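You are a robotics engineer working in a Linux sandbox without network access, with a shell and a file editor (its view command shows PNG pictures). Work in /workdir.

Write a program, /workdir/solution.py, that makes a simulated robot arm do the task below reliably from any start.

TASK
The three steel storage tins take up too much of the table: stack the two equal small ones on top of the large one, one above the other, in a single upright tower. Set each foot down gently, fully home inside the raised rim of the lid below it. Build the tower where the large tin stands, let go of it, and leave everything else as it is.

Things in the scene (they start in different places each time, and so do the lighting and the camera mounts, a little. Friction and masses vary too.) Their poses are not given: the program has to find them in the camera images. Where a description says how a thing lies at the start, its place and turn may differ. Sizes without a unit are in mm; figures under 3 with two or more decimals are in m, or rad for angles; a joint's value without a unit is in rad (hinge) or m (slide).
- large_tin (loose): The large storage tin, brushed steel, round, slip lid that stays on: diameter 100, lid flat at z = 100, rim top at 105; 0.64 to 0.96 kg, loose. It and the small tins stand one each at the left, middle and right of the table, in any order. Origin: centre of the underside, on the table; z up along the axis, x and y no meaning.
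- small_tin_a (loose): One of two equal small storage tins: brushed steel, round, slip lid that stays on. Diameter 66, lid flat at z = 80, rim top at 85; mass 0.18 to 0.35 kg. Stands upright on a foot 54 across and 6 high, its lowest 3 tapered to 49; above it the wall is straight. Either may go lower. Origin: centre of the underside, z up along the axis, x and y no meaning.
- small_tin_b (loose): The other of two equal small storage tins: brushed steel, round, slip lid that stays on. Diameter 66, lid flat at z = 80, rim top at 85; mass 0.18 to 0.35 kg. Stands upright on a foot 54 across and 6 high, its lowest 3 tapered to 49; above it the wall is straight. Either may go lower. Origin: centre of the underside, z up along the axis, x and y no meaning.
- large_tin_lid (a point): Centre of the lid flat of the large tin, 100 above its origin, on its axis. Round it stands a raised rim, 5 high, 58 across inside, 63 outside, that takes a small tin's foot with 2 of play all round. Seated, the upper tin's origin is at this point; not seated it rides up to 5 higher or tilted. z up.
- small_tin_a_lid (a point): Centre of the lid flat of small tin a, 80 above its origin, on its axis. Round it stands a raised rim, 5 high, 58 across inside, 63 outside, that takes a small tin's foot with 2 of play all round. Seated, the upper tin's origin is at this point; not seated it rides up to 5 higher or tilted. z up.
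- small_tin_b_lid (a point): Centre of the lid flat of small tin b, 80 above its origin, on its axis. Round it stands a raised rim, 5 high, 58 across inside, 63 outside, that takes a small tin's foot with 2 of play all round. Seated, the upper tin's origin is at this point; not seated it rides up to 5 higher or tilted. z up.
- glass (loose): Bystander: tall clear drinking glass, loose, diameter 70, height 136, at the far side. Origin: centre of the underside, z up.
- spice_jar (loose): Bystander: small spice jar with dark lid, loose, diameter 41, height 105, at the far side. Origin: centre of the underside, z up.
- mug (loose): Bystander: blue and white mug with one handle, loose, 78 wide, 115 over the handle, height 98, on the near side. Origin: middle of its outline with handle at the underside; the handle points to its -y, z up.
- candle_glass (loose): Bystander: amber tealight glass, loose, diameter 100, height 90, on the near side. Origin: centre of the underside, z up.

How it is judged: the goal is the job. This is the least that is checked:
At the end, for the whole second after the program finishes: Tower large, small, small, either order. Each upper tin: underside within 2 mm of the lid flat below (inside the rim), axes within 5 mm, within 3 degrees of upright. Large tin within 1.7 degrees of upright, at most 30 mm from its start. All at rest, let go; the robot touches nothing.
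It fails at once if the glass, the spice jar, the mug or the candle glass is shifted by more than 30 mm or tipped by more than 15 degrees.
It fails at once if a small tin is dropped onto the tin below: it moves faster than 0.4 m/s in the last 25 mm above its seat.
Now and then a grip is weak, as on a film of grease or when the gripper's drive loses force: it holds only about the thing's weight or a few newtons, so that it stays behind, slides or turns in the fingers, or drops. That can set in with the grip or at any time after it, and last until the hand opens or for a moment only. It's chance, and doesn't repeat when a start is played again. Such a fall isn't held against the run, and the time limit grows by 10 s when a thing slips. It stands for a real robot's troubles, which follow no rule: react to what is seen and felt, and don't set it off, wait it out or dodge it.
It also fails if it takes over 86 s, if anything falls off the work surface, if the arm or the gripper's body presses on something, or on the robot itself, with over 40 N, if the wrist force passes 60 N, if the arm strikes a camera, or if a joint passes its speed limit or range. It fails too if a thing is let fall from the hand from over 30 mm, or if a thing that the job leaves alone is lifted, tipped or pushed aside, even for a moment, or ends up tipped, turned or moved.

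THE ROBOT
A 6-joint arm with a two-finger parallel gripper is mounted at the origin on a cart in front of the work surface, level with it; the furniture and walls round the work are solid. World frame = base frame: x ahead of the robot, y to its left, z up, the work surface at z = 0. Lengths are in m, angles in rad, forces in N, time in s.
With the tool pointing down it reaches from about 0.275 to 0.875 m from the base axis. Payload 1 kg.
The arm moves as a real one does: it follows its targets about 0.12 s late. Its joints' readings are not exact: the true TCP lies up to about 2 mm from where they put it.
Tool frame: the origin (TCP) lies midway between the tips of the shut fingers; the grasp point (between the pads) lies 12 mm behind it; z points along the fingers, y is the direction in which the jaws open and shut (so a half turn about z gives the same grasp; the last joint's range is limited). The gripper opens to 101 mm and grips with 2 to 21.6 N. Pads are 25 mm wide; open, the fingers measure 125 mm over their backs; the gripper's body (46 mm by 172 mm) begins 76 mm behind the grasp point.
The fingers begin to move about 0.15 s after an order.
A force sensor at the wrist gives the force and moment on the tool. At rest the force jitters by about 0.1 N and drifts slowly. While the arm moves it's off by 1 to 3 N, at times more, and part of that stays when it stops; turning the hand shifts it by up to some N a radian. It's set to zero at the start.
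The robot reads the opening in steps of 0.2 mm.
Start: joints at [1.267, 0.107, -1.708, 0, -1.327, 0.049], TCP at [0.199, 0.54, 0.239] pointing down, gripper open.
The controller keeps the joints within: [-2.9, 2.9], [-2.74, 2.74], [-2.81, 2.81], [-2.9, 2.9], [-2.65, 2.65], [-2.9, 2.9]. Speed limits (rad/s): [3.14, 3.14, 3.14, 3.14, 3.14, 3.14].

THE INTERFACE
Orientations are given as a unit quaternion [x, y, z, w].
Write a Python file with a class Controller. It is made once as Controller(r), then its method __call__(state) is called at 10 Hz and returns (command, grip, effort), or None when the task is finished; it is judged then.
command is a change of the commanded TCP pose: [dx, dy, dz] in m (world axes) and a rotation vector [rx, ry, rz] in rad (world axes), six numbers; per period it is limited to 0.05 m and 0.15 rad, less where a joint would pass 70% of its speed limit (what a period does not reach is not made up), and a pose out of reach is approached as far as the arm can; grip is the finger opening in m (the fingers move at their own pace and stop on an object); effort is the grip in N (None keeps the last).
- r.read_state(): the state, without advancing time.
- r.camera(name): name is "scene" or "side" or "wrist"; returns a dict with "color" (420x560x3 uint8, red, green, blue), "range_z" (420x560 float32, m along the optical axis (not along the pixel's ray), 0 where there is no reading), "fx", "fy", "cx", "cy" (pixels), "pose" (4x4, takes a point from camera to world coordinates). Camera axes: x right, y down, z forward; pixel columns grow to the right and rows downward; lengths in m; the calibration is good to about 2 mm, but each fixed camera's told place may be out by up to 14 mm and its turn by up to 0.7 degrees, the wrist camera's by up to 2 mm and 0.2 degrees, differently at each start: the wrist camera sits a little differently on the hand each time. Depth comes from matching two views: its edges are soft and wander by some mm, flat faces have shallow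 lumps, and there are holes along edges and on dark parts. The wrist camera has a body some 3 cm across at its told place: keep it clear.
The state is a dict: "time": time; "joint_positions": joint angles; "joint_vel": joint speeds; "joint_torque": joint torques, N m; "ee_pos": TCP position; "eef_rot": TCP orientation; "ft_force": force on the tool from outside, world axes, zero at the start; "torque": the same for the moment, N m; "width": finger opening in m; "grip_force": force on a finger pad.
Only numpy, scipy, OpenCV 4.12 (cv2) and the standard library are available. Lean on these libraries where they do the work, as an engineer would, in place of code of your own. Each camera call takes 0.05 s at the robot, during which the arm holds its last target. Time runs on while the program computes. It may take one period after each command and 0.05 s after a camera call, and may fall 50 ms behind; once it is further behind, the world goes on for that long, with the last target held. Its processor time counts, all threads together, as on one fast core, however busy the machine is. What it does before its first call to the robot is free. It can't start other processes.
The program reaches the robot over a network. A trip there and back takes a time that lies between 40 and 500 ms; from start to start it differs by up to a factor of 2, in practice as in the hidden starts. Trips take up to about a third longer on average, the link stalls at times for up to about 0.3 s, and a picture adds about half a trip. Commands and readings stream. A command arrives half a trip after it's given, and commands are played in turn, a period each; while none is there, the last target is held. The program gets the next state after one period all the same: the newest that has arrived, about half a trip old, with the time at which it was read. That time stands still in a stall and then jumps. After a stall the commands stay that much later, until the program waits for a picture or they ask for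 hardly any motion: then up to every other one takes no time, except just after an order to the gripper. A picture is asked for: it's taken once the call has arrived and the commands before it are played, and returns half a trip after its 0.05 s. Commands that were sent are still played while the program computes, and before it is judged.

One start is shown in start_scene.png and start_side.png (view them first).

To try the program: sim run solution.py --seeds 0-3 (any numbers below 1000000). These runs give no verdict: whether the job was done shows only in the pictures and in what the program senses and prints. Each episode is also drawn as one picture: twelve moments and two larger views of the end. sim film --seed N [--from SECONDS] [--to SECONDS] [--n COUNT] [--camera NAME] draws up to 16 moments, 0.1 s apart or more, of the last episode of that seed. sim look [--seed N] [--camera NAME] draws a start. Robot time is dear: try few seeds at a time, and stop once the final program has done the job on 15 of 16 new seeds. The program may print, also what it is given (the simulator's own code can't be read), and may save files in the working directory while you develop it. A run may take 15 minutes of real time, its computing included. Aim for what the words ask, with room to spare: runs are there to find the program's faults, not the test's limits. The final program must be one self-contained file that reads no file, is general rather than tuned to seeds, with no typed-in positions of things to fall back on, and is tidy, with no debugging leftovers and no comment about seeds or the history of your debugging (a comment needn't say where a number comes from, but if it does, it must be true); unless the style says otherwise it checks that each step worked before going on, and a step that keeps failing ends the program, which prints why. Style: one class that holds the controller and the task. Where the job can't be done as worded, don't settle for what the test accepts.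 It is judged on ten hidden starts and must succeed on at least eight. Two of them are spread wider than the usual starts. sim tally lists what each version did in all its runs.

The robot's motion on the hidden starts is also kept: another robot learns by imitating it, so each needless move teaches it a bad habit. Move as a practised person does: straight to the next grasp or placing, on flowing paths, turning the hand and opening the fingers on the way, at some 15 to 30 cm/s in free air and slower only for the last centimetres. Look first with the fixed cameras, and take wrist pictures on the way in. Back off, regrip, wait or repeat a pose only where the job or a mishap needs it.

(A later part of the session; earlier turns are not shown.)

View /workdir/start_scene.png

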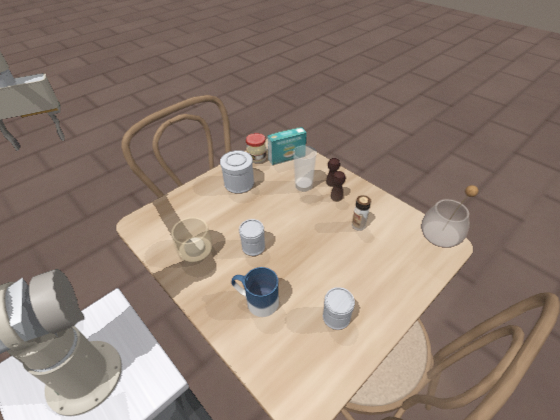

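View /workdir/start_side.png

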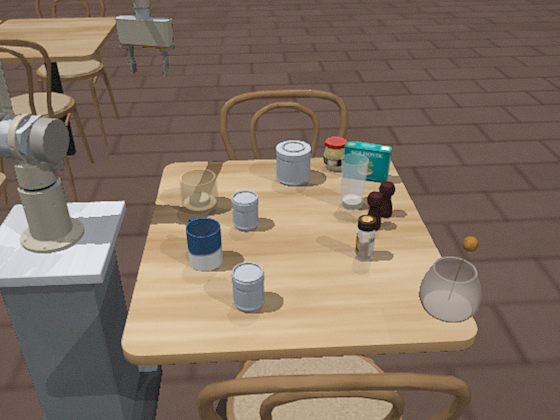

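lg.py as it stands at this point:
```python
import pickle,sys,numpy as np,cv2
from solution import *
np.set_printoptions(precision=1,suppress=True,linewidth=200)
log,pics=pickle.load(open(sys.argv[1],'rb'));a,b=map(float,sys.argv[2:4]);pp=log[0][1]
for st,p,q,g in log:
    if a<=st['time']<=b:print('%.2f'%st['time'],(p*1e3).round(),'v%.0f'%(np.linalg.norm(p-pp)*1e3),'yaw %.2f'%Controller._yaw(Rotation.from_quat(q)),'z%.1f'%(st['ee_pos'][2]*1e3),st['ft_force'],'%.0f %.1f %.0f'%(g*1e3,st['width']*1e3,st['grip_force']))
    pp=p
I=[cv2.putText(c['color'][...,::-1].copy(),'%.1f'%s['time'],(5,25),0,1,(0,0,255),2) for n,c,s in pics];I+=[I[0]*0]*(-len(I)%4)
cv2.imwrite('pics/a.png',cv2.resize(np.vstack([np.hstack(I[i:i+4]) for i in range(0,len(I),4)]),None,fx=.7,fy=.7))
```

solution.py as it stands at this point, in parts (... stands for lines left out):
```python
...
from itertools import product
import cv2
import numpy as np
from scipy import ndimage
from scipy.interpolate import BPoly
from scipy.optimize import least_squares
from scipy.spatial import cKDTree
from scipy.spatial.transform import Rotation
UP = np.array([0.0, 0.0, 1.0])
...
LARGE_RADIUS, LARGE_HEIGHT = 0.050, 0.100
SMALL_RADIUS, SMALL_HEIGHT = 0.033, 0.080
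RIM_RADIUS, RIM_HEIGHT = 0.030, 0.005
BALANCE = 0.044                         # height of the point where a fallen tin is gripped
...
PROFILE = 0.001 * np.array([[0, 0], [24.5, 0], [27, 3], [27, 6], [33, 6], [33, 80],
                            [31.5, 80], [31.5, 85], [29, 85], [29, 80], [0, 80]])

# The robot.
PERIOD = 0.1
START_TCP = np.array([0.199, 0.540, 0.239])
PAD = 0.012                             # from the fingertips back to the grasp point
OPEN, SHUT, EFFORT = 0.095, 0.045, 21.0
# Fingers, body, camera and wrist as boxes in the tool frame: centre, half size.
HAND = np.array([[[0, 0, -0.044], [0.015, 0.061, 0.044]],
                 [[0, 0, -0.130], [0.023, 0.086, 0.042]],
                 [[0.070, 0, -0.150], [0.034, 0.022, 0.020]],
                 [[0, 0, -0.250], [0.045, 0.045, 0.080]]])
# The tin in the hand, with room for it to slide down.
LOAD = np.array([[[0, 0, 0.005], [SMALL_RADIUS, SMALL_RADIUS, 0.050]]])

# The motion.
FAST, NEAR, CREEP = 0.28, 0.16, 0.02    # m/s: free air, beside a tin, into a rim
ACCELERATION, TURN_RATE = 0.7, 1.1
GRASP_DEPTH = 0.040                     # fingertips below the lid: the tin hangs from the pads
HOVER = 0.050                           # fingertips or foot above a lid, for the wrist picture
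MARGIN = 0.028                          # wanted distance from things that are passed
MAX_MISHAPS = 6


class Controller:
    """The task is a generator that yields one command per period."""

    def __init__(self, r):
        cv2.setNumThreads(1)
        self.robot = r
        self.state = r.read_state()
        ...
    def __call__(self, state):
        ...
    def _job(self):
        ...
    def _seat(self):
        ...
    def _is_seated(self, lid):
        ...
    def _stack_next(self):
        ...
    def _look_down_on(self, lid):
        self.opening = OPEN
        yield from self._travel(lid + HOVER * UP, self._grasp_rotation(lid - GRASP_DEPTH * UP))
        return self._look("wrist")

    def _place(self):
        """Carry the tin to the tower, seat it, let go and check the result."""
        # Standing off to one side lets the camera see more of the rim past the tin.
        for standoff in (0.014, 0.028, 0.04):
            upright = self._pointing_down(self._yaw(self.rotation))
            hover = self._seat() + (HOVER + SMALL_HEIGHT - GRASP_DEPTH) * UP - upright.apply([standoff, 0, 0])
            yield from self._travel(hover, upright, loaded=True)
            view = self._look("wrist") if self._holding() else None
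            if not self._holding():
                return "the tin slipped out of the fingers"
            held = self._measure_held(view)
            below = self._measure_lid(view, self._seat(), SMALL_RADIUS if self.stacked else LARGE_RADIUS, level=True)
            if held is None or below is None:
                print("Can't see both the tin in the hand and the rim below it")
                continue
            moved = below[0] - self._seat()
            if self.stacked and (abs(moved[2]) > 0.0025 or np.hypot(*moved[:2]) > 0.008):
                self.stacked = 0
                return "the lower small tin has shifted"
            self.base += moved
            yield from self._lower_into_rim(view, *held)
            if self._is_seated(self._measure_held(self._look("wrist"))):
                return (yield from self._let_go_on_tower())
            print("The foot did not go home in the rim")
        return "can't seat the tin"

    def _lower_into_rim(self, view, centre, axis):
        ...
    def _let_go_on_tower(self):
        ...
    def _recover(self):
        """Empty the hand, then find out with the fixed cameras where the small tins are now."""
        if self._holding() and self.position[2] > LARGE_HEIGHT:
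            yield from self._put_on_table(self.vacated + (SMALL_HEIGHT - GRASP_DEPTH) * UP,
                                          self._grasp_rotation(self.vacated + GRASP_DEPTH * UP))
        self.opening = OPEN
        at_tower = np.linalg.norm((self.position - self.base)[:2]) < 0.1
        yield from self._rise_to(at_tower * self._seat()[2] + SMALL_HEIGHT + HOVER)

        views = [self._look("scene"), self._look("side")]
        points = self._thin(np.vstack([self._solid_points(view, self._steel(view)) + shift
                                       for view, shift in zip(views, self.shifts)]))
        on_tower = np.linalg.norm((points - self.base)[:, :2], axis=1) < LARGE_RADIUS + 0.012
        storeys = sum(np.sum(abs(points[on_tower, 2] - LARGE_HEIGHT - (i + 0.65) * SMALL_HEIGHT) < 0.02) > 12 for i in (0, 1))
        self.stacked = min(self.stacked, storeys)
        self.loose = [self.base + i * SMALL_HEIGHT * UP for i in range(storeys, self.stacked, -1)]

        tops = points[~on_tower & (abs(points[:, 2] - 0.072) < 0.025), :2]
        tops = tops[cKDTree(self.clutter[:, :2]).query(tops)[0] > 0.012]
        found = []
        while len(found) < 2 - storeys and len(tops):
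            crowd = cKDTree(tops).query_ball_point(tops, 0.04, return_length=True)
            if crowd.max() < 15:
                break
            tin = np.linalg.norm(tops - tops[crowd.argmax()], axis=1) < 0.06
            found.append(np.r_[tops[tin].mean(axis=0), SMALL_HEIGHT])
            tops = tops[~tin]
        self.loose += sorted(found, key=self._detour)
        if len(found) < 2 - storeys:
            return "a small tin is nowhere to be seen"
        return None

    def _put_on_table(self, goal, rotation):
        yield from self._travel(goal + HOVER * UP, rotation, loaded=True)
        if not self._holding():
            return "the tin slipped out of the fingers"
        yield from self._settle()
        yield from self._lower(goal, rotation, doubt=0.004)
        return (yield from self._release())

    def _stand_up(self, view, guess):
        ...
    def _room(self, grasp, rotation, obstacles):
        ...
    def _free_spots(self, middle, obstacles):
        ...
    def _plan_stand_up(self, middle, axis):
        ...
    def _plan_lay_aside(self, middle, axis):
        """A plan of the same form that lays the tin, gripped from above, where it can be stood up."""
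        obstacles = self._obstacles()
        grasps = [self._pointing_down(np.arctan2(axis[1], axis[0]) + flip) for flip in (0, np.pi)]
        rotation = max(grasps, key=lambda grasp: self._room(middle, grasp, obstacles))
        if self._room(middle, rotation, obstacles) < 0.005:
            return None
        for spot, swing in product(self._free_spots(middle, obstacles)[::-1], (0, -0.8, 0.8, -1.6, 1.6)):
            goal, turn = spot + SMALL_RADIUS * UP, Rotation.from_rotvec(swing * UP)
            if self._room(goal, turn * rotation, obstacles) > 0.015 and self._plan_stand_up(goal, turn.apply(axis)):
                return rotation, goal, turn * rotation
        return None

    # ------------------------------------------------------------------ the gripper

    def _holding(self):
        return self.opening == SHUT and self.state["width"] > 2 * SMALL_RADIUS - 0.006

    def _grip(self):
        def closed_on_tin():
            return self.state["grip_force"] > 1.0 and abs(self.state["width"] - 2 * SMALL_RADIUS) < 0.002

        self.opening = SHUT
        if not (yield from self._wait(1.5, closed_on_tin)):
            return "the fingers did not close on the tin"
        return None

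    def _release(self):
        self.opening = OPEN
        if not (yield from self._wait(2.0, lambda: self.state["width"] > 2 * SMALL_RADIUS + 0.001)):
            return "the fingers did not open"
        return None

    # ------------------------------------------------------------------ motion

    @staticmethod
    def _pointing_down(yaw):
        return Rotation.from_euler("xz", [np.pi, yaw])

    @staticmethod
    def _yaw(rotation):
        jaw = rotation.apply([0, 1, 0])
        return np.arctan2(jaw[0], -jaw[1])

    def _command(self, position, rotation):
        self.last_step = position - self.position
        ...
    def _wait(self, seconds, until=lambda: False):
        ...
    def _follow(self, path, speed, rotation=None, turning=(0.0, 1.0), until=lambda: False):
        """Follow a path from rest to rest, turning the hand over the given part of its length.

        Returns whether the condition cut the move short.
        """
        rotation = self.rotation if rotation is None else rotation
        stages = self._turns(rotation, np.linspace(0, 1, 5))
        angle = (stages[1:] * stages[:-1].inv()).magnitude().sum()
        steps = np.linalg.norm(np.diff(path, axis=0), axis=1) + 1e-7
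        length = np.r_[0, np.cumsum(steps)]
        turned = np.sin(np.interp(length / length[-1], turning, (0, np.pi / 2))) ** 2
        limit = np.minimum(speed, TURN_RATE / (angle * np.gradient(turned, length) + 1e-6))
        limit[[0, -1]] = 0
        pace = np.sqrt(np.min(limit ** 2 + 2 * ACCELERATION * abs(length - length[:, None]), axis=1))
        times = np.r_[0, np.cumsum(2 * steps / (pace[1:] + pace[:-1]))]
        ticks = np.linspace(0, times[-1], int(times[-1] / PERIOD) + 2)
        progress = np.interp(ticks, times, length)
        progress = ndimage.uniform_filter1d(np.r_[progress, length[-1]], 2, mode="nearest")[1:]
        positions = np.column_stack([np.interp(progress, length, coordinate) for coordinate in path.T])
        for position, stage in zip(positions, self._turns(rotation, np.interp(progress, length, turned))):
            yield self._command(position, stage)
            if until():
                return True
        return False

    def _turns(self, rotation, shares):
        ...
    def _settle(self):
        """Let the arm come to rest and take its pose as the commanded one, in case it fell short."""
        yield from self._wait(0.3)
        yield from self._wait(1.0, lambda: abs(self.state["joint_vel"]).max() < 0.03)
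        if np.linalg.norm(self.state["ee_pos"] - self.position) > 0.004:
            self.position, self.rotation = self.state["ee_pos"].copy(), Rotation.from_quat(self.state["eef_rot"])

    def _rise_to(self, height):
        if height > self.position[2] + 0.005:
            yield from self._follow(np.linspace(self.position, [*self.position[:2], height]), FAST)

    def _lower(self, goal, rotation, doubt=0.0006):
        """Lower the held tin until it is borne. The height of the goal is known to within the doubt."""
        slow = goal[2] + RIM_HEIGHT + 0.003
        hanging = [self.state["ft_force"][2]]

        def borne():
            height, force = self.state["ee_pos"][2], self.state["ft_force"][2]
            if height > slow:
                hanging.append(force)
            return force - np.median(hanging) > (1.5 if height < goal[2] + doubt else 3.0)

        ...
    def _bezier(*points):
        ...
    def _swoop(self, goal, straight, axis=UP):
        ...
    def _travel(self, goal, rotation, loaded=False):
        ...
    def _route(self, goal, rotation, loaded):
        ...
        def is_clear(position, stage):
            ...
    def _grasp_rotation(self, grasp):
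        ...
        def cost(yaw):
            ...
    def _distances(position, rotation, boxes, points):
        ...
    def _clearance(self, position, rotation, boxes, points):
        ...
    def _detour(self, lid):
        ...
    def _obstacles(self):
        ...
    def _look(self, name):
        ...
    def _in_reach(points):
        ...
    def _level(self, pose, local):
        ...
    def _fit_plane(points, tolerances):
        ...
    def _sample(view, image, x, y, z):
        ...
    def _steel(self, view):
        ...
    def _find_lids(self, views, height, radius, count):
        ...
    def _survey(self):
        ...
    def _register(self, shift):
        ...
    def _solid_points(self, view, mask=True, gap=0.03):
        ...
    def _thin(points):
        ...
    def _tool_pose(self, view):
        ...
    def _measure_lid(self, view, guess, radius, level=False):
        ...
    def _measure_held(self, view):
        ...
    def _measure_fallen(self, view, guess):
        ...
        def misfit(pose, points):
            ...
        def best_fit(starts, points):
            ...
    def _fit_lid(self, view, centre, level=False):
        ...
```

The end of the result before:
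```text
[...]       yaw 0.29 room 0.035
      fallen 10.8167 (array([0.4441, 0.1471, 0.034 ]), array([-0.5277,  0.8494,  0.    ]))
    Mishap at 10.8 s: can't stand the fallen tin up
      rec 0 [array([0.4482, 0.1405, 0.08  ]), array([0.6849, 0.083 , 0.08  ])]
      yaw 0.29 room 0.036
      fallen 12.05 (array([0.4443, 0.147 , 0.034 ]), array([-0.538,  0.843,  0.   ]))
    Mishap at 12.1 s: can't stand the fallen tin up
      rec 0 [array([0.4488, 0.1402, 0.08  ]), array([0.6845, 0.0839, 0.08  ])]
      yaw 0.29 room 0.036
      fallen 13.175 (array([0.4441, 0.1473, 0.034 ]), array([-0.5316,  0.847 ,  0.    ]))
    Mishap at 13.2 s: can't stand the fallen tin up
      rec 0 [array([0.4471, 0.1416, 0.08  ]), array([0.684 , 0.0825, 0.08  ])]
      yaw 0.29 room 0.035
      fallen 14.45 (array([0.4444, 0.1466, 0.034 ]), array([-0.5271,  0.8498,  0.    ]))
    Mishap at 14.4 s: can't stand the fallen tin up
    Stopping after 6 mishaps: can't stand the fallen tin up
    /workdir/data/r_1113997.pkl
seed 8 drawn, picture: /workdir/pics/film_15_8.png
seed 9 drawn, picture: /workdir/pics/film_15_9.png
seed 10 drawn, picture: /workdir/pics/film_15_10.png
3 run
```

```bash
cd /workdir; sim film --seed 8 --from 8 --to 21 --n 16 --camera side; python3 lg.py data/r_1246709.pkl 28 34; python3 - <<'E'
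import pickle,numpy as np
from scipy.spatial.transform import Rotation as R
np.set_printoptions(precision=2,suppress=True,linewidth=200)
log,_=pickle.load(open('data/r_1144020.pkl','rb'))
for st,p,q,g in log[75:235:3]: print('%.1f'%st['time'],st['joint_positions'],p,((st['ee_pos']-p)*1e3).round(1),(R.from_quat(st['eef_rot'])*R.from_quat(q).inv()).as_rotvec(),st['ft_force'],g)
E
ls -t pics | head -2
```

View /workdir/pics/film_15_10.png

```text
picture: /workdir/pics/part_0_8.png
28.01 [601. -61.  42.] v0 yaw -0.81 z43.9 [ 1.4 -3.5 -0.6] 45 95.0 0
28.11 [601. -61.  42.] v0 yaw -0.81 z43.4 [ 1.4 -3.5 -0.2] 45 95.0 0
28.22 [601. -61.  42.] v0 yaw -0.81 z43.6 [ 1.1 -3.1  0. ] 45 87.1 0
28.31 [601. -61.  42.] v0 yaw -0.81 z43.3 [ 1.  -3.4 -0.1] 45 74.8 0
28.41 [601. -61.  43.] v2 yaw -0.81 z43.5 [ 1.2 -3.7  0.3] 45 65.6 21
28.42 [601. -61.  50.] v7 yaw -0.81 z43.6 [ 0.6 -3.3  0.8] 45 65.6 21
28.42 [601. -61.  64.] v13 yaw -0.81 z43.6 [ 0.6 -3.3  0.8] 45 65.6 21
28.70 [601. -61.  83.] v20 yaw -0.81 z43.5 [ 1.4 -3.5  0.5] 45 65.8 7
28.81 [601. -63. 108.] v25 yaw -0.81 z43.5 [ 1.4 -3.3  0.8] 45 65.8 7
28.91 [602. -67. 135.] v27 yaw -0.81 z43.6 [ 2.4 -3.4 -0.9] 45 65.8 7
29.00 [604. -73. 162.] v27 yaw -0.81 z46.5 [ 2.  -3.3 -0.8] 45 65.8 7
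29.12 [606. -82. 188.] v27 yaw -0.81 z60.5 [ 2.4 -3.1 -1. ] 45 65.8 7
29.21 [609. -94. 212.] v27 yaw -0.81 z78.9 [ 1.1 -5.5 -1.1] 45 65.3 7
29.30 [ 610. -100.  224.] v14 yaw -0.81 z101.7 [-0.2 -3.6  1.1] 45 49.3 0
29.41 [ 611. -103.  230.] v7 yaw -0.81 z130.8 [ 0.3 -4.5  1.8] 45 45.5 0
29.50 [ 611. -104.  233.] v3 yaw -0.81 z155.3 [ 0.3 -1.3  0.2] 45 45.1 0
29.61 [ 611. -103.  233.] v1 yaw -0.81 z183.5 [ 0.2 -1.1 -1.3] 95 45.1 0
30.15 [610. -98. 230.] v6 yaw -0.81 z233.8 [ 1.1 -3.6  0.2] 95 45.1 0
30.38 [608. -91. 222.] v11 yaw -0.81 z233.7 [ 1.5 -3.3 -0.3] 95 45.1 0
30.48 [606. -83. 207.] v17 yaw -0.81 z233.8 [ 1.4 -3.4 -0.1] 95 45.1 0
30.57 [604. -76. 186.] v22 yaw -0.81 z233.6 [ 1.6 -4.6 -0.2] 95 48.2 0
30.68 [603. -71. 165.] v22 yaw -0.81 z232.2 [ 0.9 -4.1  0.7] 95 60.5 0
30.76 [602. -68. 148.] v17 yaw -0.81 z226.8 [ 0.9 -3.1  0.8] 95 72.2 0
30.88 [602. -66. 137.] v11 yaw -0.81 z210.8 [ 0.5 -3.   0.6] 95 88.9 0
30.98 [602. -66. 132.] v6 yaw -0.81 z191.4 [ 0.8 -3.2  1.3] 95 94.2 0
31.07 [602. -66. 130.] v2 yaw -0.81 z171.5 [ 0.6 -3.5  0.1] 95 94.8 0
31.16 [601. -65. 128.] v2 yaw -0.81 z154.2 [ 1.  -2.8 -0.9] 95 95.0 0
31.57 [601. -63. 122.] v7 yaw -0.81 z132.2 [ 1.2 -3.5  0.3] 95 95.0 0
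31.67 [601. -61. 110.] v13 yaw -0.81 z132.0 [ 1.3 -3.5  0.2] 95 95.0 0
31.77 [600. -60.  94.] v15 yaw -0.81 z130.2 [ 1.4 -2.9  0.4] 95 95.0 0
31.82 [600. -60.  78.] v16 yaw -0.81 z127.9 [ 2.1 -3.2  0.8] 95 95.0 0
31.82 [600. -60.  63.] v15 yaw -0.81 z127.9 [ 2.1 -3.2  0.8] 95 95.0 0
32.04 [600. -60.  50.] v13 yaw -0.81 z99.7 [ 2.1 -2.4 -0.6] 95 95.0 0
32.17 [600. -60.  44.] v7 yaw -0.81 z90.2 [ 0.1 -3.   1.7] 95 95.0 0
32.25 [600. -60.  42.] v2 yaw -0.81 z83.3 [ 2.9 -3.3  0.3] 95 95.0 0
32.37 [600. -60.  42.] v0 yaw -0.81 z61.8 [ 0.7 -3.9 -0.4] 45 95.0 0
32.47 [600. -60.  42.] v0 yaw -0.81 z49.3 [ 0.6 -3.1  0.1] 45 95.0 0
32.57 [600. -60.  42.] v0 yaw -0.81 z44.3 [ 1.3 -3.4 -0.1] 45 95.0 0
32.67 [600. -60.  42.] v0 yaw -0.81 z43.4 [ 1.3 -3.7  0.1] 45 95.0 0
32.77 [600. -60.  42.] v0 yaw -0.81 z43.7 [ 1.6 -3.4  0.3] 45 89.3 0
32.87 [600. -60.  42.] v0 yaw -0.81 z43.4 [ 1.3 -3.5  0.1] 45 76.1 0
32.97 [600. -60.  44.] v2 yaw -0.81 z43.4 [ 1.2 -3.6 -0.1] 45 65.6 21
33.07 [600. -60.  50.] v7 yaw -0.81 z43.4 [ 1.2 -3.4  0.3] 45 65.6 21
33.17 [600. -60.  64.] v13 yaw -0.81 z43.4 [ 1.4 -3.5  0.5] 45 65.6 21
33.26 [600. -61.  84.] v20 yaw -0.81 z43.4 [ 1.4 -3.6  0.3] 45 65.6 21
33.38 [601. -62. 109.] v25 yaw -0.81 z43.5 [ 1.3 -3.6 -2.9] 45 65.6 21
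33.46 [602. -66. 136.] v27 yaw -0.81 z47.0 [ 0.8 -2.5 -4.8] 45 65.6 21
33.56 [603. -72. 162.] v27 yaw -0.81 z61.8 [ 1.6 -4.4 -3.6] 45 65.6 21
33.67 [605. -81. 188.] v27 yaw -0.81 z87.0 [ 2.3 -3.6 -1.7] 45 65.6 21
33.77 [608. -93. 212.] v27 yaw -0.81 z112.1 [ 2.9 -3.7 -3.4] 45 65.6 21
33.87 [ 612. -109.  234.] v27 yaw -0.81 z138.7 [ 2.3 -3.4 -2.5] 45 65.6 21
33.97 [ 617. -129.  252.] v27 yaw -0.81 z165.7 [ 1.1 -3.2 -1.7] 45 65.6 21
9.5 [ 0.37  0.2  -1.81  0.07 -1.04 -0.63] [0.55 0.21 0.12] [10.3 -5.4  3.2] [-0.12  0.11  0.32] [-0.57  0.38 -1.68] 0.095
9.8 [ 0.38  0.09 -1.96  0.09 -0.85 -0.35] [0.55 0.22 0.12] [ 7.8 -5.2  4.9] [-0.08  0.14  0.31] [0.15 0.99 0.26] 0.095
10.1 [ 0.44 -0.01 -2.12 -0.06 -0.63  0.11] [0.54 0.22 0.11] [ 6.8 -6.   6.7] [-0.04  0.16  0.3 ] [-1.79  0.96 -0.83] 0.095
10.4 [ 0.53 -0.06 -2.23 -0.41 -0.52  0.7 ] [0.53 0.23 0.11] [ 9.2 -8.3 11.8] [0.   0.2  0.36] [ 0.18  1.74 -1.27] 0.095
10.7 [ 0.62 -0.03 -2.28 -0.84 -0.56  1.36] [0.53 0.23 0.09] [ 9.5 -8.5 18.5] [0.02 0.16 0.27] [-0.43  3.27 -0.5 ] 0.095
11.0 [ 0.7   0.04 -2.29 -1.06 -0.66  1.75] [0.53 0.23 0.09] [ 2.6 -3.3  3.8] [0.   0.08 0.12] [-1.33  2.43 -1.44] 0.095
11.3 [ 0.7   0.04 -2.29 -1.07 -0.67  1.76] [0.53 0.23 0.09] [-0.4 -0.4  1.3] [-0.  0.  0.] [-0.39  2.78 -1.22] 0.095
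11.9 [ 0.7   0.05 -2.29 -1.08 -0.67  1.77] [0.55 0.22 0.07] [-17.5   1.5  23.2] [-0.01  0.08  0.09] [-0.79  1.98 -1.07] 0.095
12.2 [ 0.7   0.15 -2.27 -1.23 -0.69  2.01] [0.57 0.21 0.04] [-30.7  10.8  28.7] [-0.    0.02  0.02] [-1.07  3.33 -2.39] 0.095
12.5 [ 0.65  0.25 -2.23 -1.36 -0.65  2.13] [0.59 0.21 0.03] [-16.1   5.9  12.8] [-0.  0.  0.] [-0.29  2.42 -1.3 ] 0.095
12.8 [ 0.62  0.3  -2.21 -1.41 -0.63  2.17] [0.59 0.21 0.03] [-1.7 -0.4 -2. ] [-0.  0.  0.] [-0.3   2.36 -1.44] 0.045
13.1 [ 0.62  0.3  -2.21 -1.42 -0.63  2.17] [0.59 0.21 0.03] [-0.5 -0.2 -1.4] [-0.  0.  0.] [-0.33  2.55 -1.78] 0.045
13.4 [ 0.62  0.3  -2.21 -1.42 -0.63  2.17] [0.59 0.21 0.05] [ -0.5  -0.3 -21. ] [-0.  0.  0.] [-0.87  2.35 -1.25] 0.045
13.7 [ 0.62  0.27 -2.21 -1.36 -0.63  2.11] [0.59 0.21 0.06] [ -1.8  -2.7 -23.7] [-0.09 -0.18  0.16] [-0.57  2.73 -4.9 ] 0.045
14.0 [ 0.61  0.25 -2.1  -0.93 -0.71  1.79] [0.59 0.21 0.07] [-1.5 -5.5 -9.5] [-0.18 -0.25  0.23] [-0.58  3.49 -3.04] 0.045
14.3 [ 0.54  0.3  -1.91 -0.46 -0.86  1.51] [0.59 0.21 0.07] [-3.4 -5.1 -9.4] [-0.22 -0.21  0.23] [ 0.38  3.23 -3.5 ] 0.045
14.6 [ 0.43  0.35 -1.77 -0.11 -1.01  1.37] [0.58 0.21 0.08] [-4.1 -4.3 -9.8] [-0.25 -0.15  0.23] [ 0.62  3.15 -3.59] 0.045
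14.9 [ 0.31  0.39 -1.7   0.17 -1.1   1.3 ] [0.58 0.21 0.08] [ -3.4  -5.1 -10.7] [-0.29 -0.11  0.24] [-0.65  3.16 -3.38] 0.045
15.2 [ 0.2   0.4  -1.69  0.41 -1.14  1.25] [0.58 0.21 0.09] [ -0.8  -6.8 -12.7] [-0.35 -0.06  0.27] [ 1.03  3.16 -3.44] 0.045
15.5 [ 0.09  0.4  -1.74  0.69 -1.14  1.18] [0.58 0.22 0.09] [ 0.9 -8.3 -9.1] [-0.17 -0.01  0.13] [ 1.55  2.71 -1.06] 0.045
15.8 [ 0.03  0.39 -1.81  0.87 -1.13  1.11] [0.58 0.22 0.09] [-3.  -3.3 -5.5] [-0.02 -0.    0.01] [ 0.96  1.86 -2.12] 0.045
16.1 [ 0.03  0.38 -1.81  0.88 -1.13  1.11] [0.58 0.22 0.08] [-1.  -1.4  5.9] [-0.01 -0.01  0.01] [ 0.91  2.23 -2.43] 0.045
16.4 [ 0.03  0.39 -1.81  0.89 -1.13  1.11] [0.58 0.22 0.05] [ 0.8 -0.8 37.2] [-0.01 -0.01  0.  ] [ 1.16  2.5  -1.64] 0.045
16.7 [ 0.03  0.44 -1.81  0.91 -1.09  1.06] [0.58 0.22 0.04] [-0.1 -1.5 12. ] [-0.01 -0.01  0.  ] [ 1.17  2.94 -2.78] 0.045
17.0 [ 0.03  0.46 -1.81  0.91 -1.08  1.04] [0.58 0.22 0.04] [-0.  -1.1  6.2] [-0.01 -0.01  0.  ] [ 1.23  2.17 -1.49] 0.045
17.3 [ 0.03  0.47 -1.8   0.92 -1.08  1.04] [0.58 0.22 0.04] [1.7 0.6 0.2] [-0.   -0.01  0.  ] [0.16 1.34 7.5 ] 0.095
17.6 [ 0.03  0.46 -1.81  0.92 -1.08  1.04] [0.58 0.22 0.04] [ 2.5 -1.7 -3.1] [-0.01 -0.01  0.  ] [1.63 1.75 0.79] 0.095
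17.9 [ 0.03  0.46 -1.81  0.92 -1.08  1.04] [0.58 0.21 0.08] [ -0.9  10.  -39.2] [-0.01 -0.01  0.  ] [0.61 2.5  0.56] 0.095
18.2 [ 0.02  0.43 -1.81  0.9  -1.11  1.07] [0.58 0.2  0.11] [ -1.1  14.3 -52.2] [-0.01 -0.    0.  ] [1.6  1.16 0.07] 0.095
18.5 [-0.    0.36 -1.8   0.87 -1.17  1.12] [0.58 0.2  0.12] [  0.8  -1.8 -12.3] [ 0.07 -0.01  0.  ] [0.8  1.62 2.  ] 0.095
18.8 [ 0.    0.34 -1.8   0.84 -1.17  1.15] [0.58 0.2  0.12] [ -0.8  -9.6 -11.5] [0.36 0.   0.  ] [2.51 1.21 0.23] 0.095
19.1 [ 0.14  0.27 -1.79  0.55 -1.09  1.43] [0.58 0.21 0.13] [-2.3 -6.  -9.5] [0.41 0.01 0.01] [0.22 2.4  1.59] 0.095
19.4 [ 0.29  0.26 -1.76  0.22 -1.09  1.74] [0.58 0.21 0.13] [-3.6 -5.8 -6.3] [0.2  0.01 0.01] [2.71 3.05 1.11] 0.095
20.0 [ 0.4   0.29 -1.71 -0.01 -1.14  1.95] [0.58 0.21 0.09] [-2.8 -0.1 32.8] [-0.01 -0.    0.01] [1.27 3.18 0.  ] 0.095
20.3 [ 0.39  0.33 -1.72 -0.01 -1.09  1.95] [0.58 0.21 0.05] [ 0.2 -0.8 47.5] [-0.01 -0.    0.01] [0.99 2.59 0.88] 0.095
20.5 [ 0.39  0.37 -1.74 -0.01 -1.03  1.95] [0.58 0.21 0.04] [-0.6 -1.3 17.1] [-0.01  0.    0.01] [ 0.46  3.43 -1.19] 0.045
20.9 [ 0.39  0.4  -1.75 -0.01 -0.99  1.95] [0.58 0.21 0.04] [ 0.7 -0.9  0.6] [-0.01 -0.    0.01] [1.46 3.35 0.28] 0.045
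21.2 [ 0.39  0.4  -1.75 -0.01 -0.99  1.95] [0.58 0.21 0.04] [ 0.5 -0.9 -0.8] [-0.01 -0.    0.01] [ 1.54  2.95 -0.1 ] 0.045
21.5 [ 0.39  0.4  -1.75 -0.01 -0.99  1.95] [0.58 0.21 0.05] [-0.1 -1.2 -9.6] [-0.01 -0.    0.01] [0.89 3.15 0.43] 0.045
21.8 [ 0.39  0.4  -1.75 -0.01 -0.99  1.95] [0.58 0.2  0.11] [ -2.1   5.1 -67.6] [-0.01 -0.    0.01] [ 2.16  3.31 -1.97] 0.045
22.1 [ 0.39  0.35 -1.74 -0.01 -1.05  1.95] [0.6  0.15 0.17] [-17.8  53.  -96.3] [-0.01  0.    0.01] [ 1.75  3.43 -4.51] 0.045
22.4 [ 0.34  0.27 -1.69 -0.01 -1.18  1.89] [0.62 0.08 0.2 ] [-27.9  96.7 -48.5] [-0.01 -0.    0.01] [ 1.61  3.72 -2.29] 0.045
22.7 [ 0.22  0.24 -1.65 -0.01 -1.25  1.78] [0.64 0.   0.2 ] [-30.9 105.4 -11.2] [-0.01 -0.    0.01] [ 1.35  3.58 -3.77] 0.045
23.0 [ 0.1   0.26 -1.6  -0.01 -1.28  1.65] [ 0.65 -0.03  0.19] [-19.4  64.7  11.1] [-0.01 -0.    0.01] [ 1.68  3.71 -4.5 ] 0.045
23.6 [-0.01  0.32 -1.55 -0.01 -1.27  1.55] [ 0.65 -0.04  0.18] [-0.7  4.   6.2] [-0.01 -0.    0.01] [ 1.04  3.13 -2.53] 0.045
23.9 [-0.01  0.33 -1.56 -0.01 -1.25  1.54] [ 0.65 -0.04  0.15] [ 1.8  2.8 33.2] [ 0.   -0.    0.01] [ 1.6   2.68 -1.94] 0.045
24.2 [-0.01  0.35 -1.59 -0.03 -1.2   1.55] [ 0.65 -0.04  0.14] [-2.4 -1.4  4.7] [-0.01  0.01  0.01] [ 0.43  2.47 -3.88] 0.045
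24.5 [-0.01  0.36 -1.6  -0.03 -1.18  1.55] [ 0.65 -0.04  0.14] [ 0.5 -1.4  2.7] [-0.01 -0.    0.01] [ 1.28  3.29 -2.61] 0.045
24.8 [-0.01  0.36 -1.6  -0.03 -1.18  1.55] [ 0.65 -0.04  0.14] [ 0.7 -1.6  0. ] [-0.01 -0.    0.01] [ 0.92  2.86 -1.11] 0.045
25.3 [-0.01  0.36 -1.6  -0.03 -1.18  1.55] [ 0.65 -0.04  0.14] [ 0.7 -1.7 -0. ] [-0.01 -0.    0.01] [0.97 2.43 1.7 ] 0.095
25.8 [-0.01  0.36 -1.6  -0.03 -1.17  1.55] [ 0.65 -0.04  0.16] [ -0.7  -0.5 -24.3] [-0.01  0.    0.01] [ 1.44  2.79 -0.34] 0.095
26.1 [-0.01  0.36 -1.6  -0.03 -1.19  1.55] [ 0.64 -0.06  0.22] [ 13.1  11.6 -80.2] [-0.01  0.01 -0.01] [ 1.79  3.4  -0.68] 0.095
26.4 [-0.01  0.32 -1.56 -0.02 -1.27  1.54] [ 0.57 -0.1   0.22] [ 74.   59.2 -34. ] [-0.02  0.01 -0.15] [ 1.2   3.47 -2.91] 0.095
26.7 [-0.07  0.2  -1.62 -0.02 -1.3   1.42] [ 0.52 -0.15  0.18] [94.3 69.  49.4] [-0.02 -0.02 -0.26] [0.76 3.75 1.38] 0.095
a.png
part_0_8.png
```

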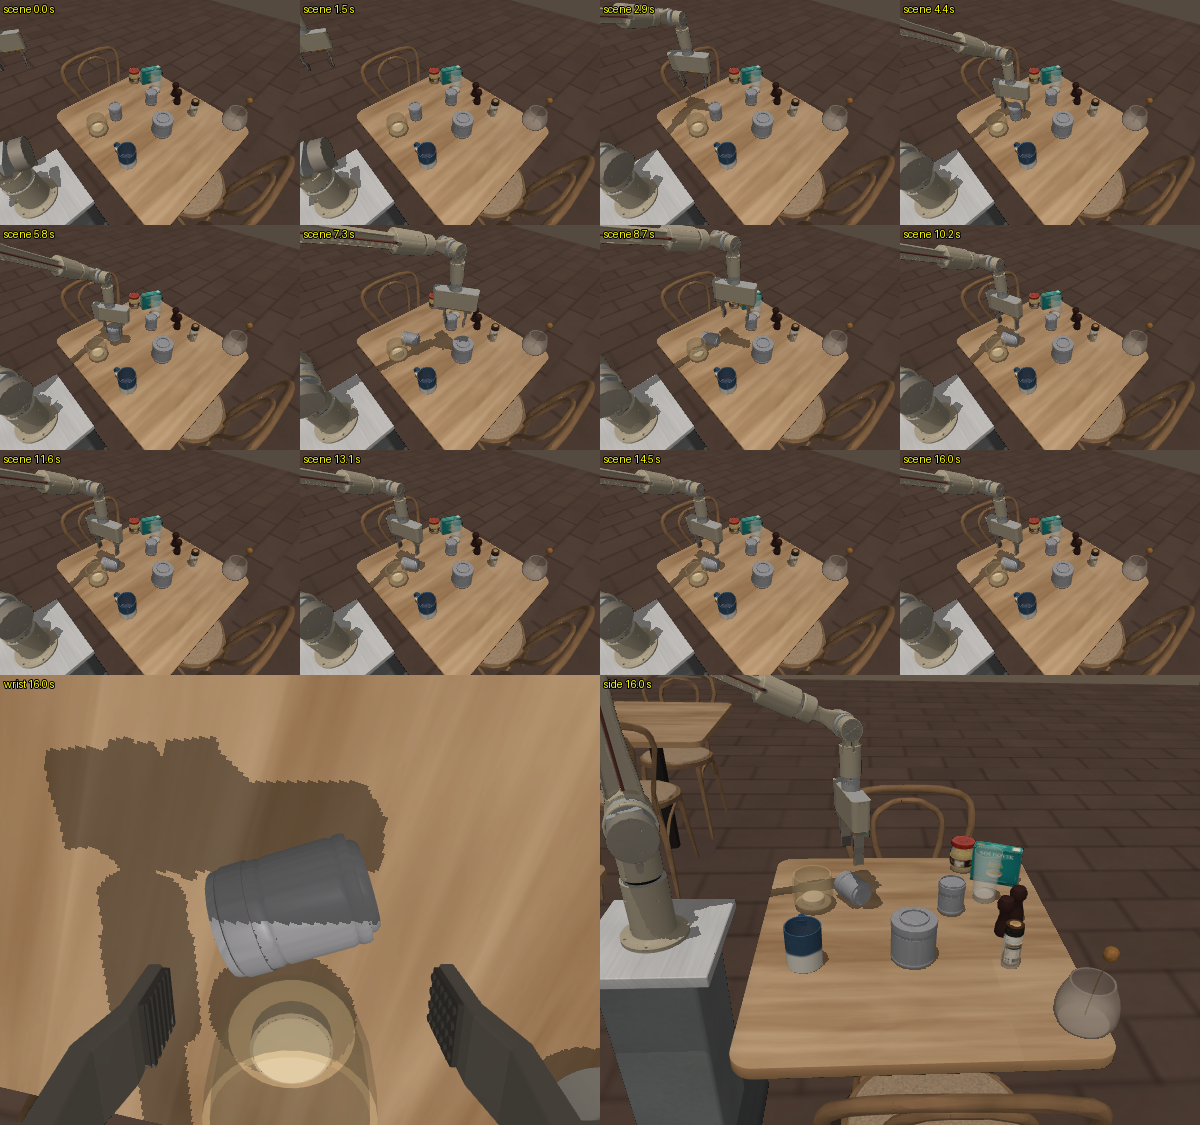

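```bash
cd /workdir; cat edh.py - > ed3.py <<'E'
rep("OPEN, SHUT, EFFORT = 0.095, 0.045","OPEN, SHUT, EFFORT = 0.100, 0.045")
rep("[0.015, 0.061, 0.044]","[0.015, 0.062, 0.044]")
rep('''        grasps = [self._pointing_down(np.arctan2(axis[1], axis[0]) + flip) for flip in (0, np.pi)]
''','''        # Across the wall or, if it has rolled up to something, end to end.
        grasps = [self._pointing_down(np.arctan2(axis[1], axis[0]) + quarters * np.pi / 2) for quarters in (0, 2, 1, 3)]
''')
rep("if self._room(middle, rotation, obstacles) < 0.005:","if self._room(middle, rotation, obstacles) < 0.01:")
between("    def _grip(self)","    # ------------------------------------------------------------------ motion",'''    def _grip(self):
        self.opening = SHUT
        if not (yield from self._wait(2.0, lambda: self._holding() and self.state["grip_force"] > 1.0)):
            return "the fingers did not close on the tin"
        return None

    def _release(self):
        free = min(self.state["width"] + 0.001, OPEN - 0.005)
        self.opening = OPEN
        if not (yield from self._wait(2.0, lambda: self.state["width"] > free)):
            return "the fingers did not open"
        return None

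''')
rep('''        self.opening = OPEN
        at_tower''','''        elif self._holding():
            yield from self._release()
        self.opening = OPEN
        at_tower''')
between("        yield from self._wait(0.3)\n","    def _rise_to",'''        yield from self._wait(0.5)
        yield from self._wait(1.0, lambda: abs(self.state["joint_vel"]).max() < 0.02)
        if np.linalg.norm(self.state["ee_pos"] - self.position) > 0.0008:
            self.position, self.rotation = self.state["ee_pos"].copy(), Rotation.from_quat(self.state["eef_rot"])

''')
rep("for standoff in (0.014, 0.028, 0.04):","for retry, standoff in enumerate((0.014, 0.028, 0.04)):")
rep('''            view = self._look("wrist") if''','''            if (retry or self.rescues) and self._holding():
                yield from self._settle()
            view = self._look("wrist") if''')
rep('''            print("The foot did not go''','''            if not self._holding():
                return "the tin slipped out of the fingers"
            print("The foot did not go''')
between("        def borne():","    @staticmethod\n    def _bezier",'''        def unloaded():
            height, force = self.state["ee_pos"][2], self.state["ft_force"][2]
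            if height > slow:
                hanging.append(force)
            return force - np.median(hanging) > (1.5 if height < goal[2] + doubt else 3.0) or not self._holding()

        path = self._swoop(goal - doubt * UP, 0.4 * max(self.position[2] - goal[2], 0.005))
        speed = np.where(path[:, 2] < slow, CREEP, LOWERING)
        if (yield from self._follow(path, speed, rotation, (0.0, 0.6), unloaded)) or (yield from self._wait(0.5, unloaded)):
            # The arm presses ever harder while its target is out of reach, so take back the overrun.
            height = max(self.position[2], self.state["ee_pos"][2] - 0.0002)
            yield self._command(np.r_[self.position[:2], height], self.rotation)

''')
between("FAST, NEAR, CREEP","ACCELERATION",'''FAST, NEAR = 0.28, 0.16                 # m/s: in free air, down beside a tin
LOWERING, CREEP = 0.11, 0.02            # m/s: down to a rim, into it
''')
rep('''        angle = (stages[1:] * stages[:-1].inv()).magnitude().sum()
''','''        # Leaning the hand asks more speed of the wrist joints than turning it does.
        angle = (stages[1:] * stages[:-1].inv()).magnitude().sum() * (2 + stages.apply(UP)[:, 2].max())
''')
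s=s.replace('"the tin slipped out of the fingers"','SLIPPED')
rep("MAX_MISHAPS = 6\n",'\nMAX_MISHAPS = 6\nSLIPPED = "the tin slipped out of the fingers"\n')
open('solution.py','w').write(s)
E
python3 ed3.py
cat > drop2.py <<'E'
    n = 0
    def tamper(s, o):
        if s.n >= 0 and (s.n or s._holding() and s.stacked == LEVEL and np.linalg.norm((s.position-s.base)[:2]) < .02 and np.linalg.norm(s.last_step) < .004):
            s.n += 1
            if s.opening == OPEN: s.n = -1
            else: return o[0], o[1], 2.0
        return o
E
cat > drop3.py <<'E'
    n = 0
    def tamper(s, o):
        if s.opening == OPEN: s.n = 0
        if s.n or s._holding() and s.position[2] > .1:
            s.n += 1
            if s.n < 2: return o[0], o[1], 2.0 + s.stacked
        return o
    def _measure_held(s, v):
        o = super()._measure_held(v); print('  held', o and (o[0]-s._tool_pose(v)[0], o[1])); return o
E
cat solution.py devtail.py drop.py > devdrop.py; sim run devdrop.py --seeds 10
(cat solution.py devtail.py drop2.py; echo LEVEL=0) > devdrop.py; sim run devdrop.py --seeds 11
(cat solution.py devtail.py drop2.py; echo LEVEL=1) > devdrop.py; sim run devdrop.py --seeds 12
cat solution.py devtail.py drop3.py > devdrop.py; sim run devdrop.py --seeds 13
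```

```text
seed 10: ran (16.11 s, 0.62 s of it while the program computed)
  peaks (forces smoothed over 0.04 s; joint_speed as a share of its limit): {'wrist_N': 4.47, 'joint_speed': 0.3}
  printed:
      yaw 0.58 room 0.040
    Mishap at 6.8 s: the tin slipped out of the fingers
      rec 0 [array([0.4473, 0.1413, 0.08  ]), array([0.6832, 0.0823, 0.08  ])]
      yaw 0.29 room 0.035
      fallen 9.65 (array([0.4442, 0.1474, 0.034 ]), array([-0.5253,  0.8509,  0.    ]))
    Mishap at 9.7 s: can't stand the fallen tin up
      rec 0 [array([0.446 , 0.1409, 0.08  ]), array([0.6842, 0.0833, 0.08  ])]
      yaw 0.29 room 0.034
      fallen 10.8 (array([0.4445, 0.1468, 0.034 ]), array([-0.5304,  0.8477,  0.    ]))
    Mishap at 10.8 s: can't stand the fallen tin up
      rec 0 [array([0.4475, 0.1389, 0.08  ]), array([0.6839, 0.0839, 0.08  ])]
      yaw 0.29 room 0.035
      fallen 12.1417 (array([0.4443, 0.1471, 0.034 ]), array([-0.5318,  0.8469,  0.    ]))
    Mishap at 12.1 s: can't stand the fallen tin up
      rec 0 [array([0.4479, 0.1385, 0.08  ]), array([0.6846, 0.083 , 0.08  ])]
      yaw 0.29 room 0.035
      fallen 13.4 (array([0.4448, 0.1465, 0.034 ]), array([-0.5303,  0.8478,  0.    ]))
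    Mishap at 13.4 s: can't stand the fallen tin up
      rec 0 [array([0.4485, 0.1398, 0.08  ]), array([0.6862, 0.084 , 0.08  ])]
      yaw 0.29 room 0.036
      fallen 14.575 (array([0.4446, 0.1469, 0.034 ]), array([-0.5298,  0.8481,  0.    ]))
    Mishap at 14.6 s: can't stand the fallen tin up
    Stopping after 6 mishaps: can't stand the fallen tin up
    /workdir/data/r_1113997.pkl
seed 10 drawn, picture: /workdir/pics/film_16_10.png
1 run
seed 11: ran (19.01 s, 0.07 s of it while the program computed)
  peaks (forces smoothed over 0.04 s; joint_speed as a share of its limit): {'wrist_N': 3.97, 'joint_speed': 0.18}
  printed:
      yaw 0.58 room 0.037
      seat? [ 0.8 -0.6  0.5] 0.3
      seat? [ 0.4 -0.5  0.5] 0.1
      yaw 0.29 room 0.032
      seat? [ 0.4 -0.5  0.5] 0.2
      seat? [ 0.  -0.7  0.1] 0.2
    The tower stands.
    /workdir/data/r_1105159.pkl
seed 11 drawn, picture: /workdir/pics/film_17_11.png
1 run
seed 12: ran (22.0 s, 0.07 s of it while the program computed)
  peaks (forces smoothed over 0.04 s; joint_speed as a share of its limit): {'wrist_N': 4.85, 'joint_speed': 0.17}
  printed:
      yaw 1.22 room 0.106
      seat? [ 0.4 -0.5  0.2] 0.3
      seat? [ 0.3 -0.7  0.1] 0.2
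      yaw 1.22 room 0.039
      seat? [ 0.2 -0.3  0.1] 0.3
      seat? [-0.1 -0.5 -0.1] 0.0
    The tower stands.
    /workdir/data/r_1394935.pkl
seed 12 drawn, picture: /workdir/pics/film_18_12.png
1 run
seed 13: ran (21.24 s, 0.07 s of it while the program computed)
  peaks (forces smoothed over 0.04 s; joint_speed as a share of its limit): {'wrist_N': 3.72, 'joint_speed': 0.16}
  printed:
      yaw 1.22 room 0.053
      held (array([0.0005, 0.    , 0.0398]), array([-0.0004, -0.0044,  1.    ]))
      held (array([0.0006, 0.0002, 0.0398]), array([-0.0015, -0.0014,  1.    ]))
      seat? [ 0.3 -0.6 -0.1] 0.1
      seat? [-0.  -0.6 -0.2] 0.4
      yaw 1.22 room 0.040
      held (array([ 0.0005, -0.0001,  0.0398]), array([-0.0003, -0.0048,  1.    ]))
      held (array([0.0004, 0.0001, 0.0398]), array([-0.0037, -0.0024,  1.    ]))
      seat? [ 0.3 -0.5 -0.1] 0.3
      seat? [ 1.1 -0.4 -0.2] 0.7
    The tower stands.
    /workdir/data/r_1252939.pkl
seed 13 drawn, picture: /workdir/pics/film_19_13.png
1 run
```

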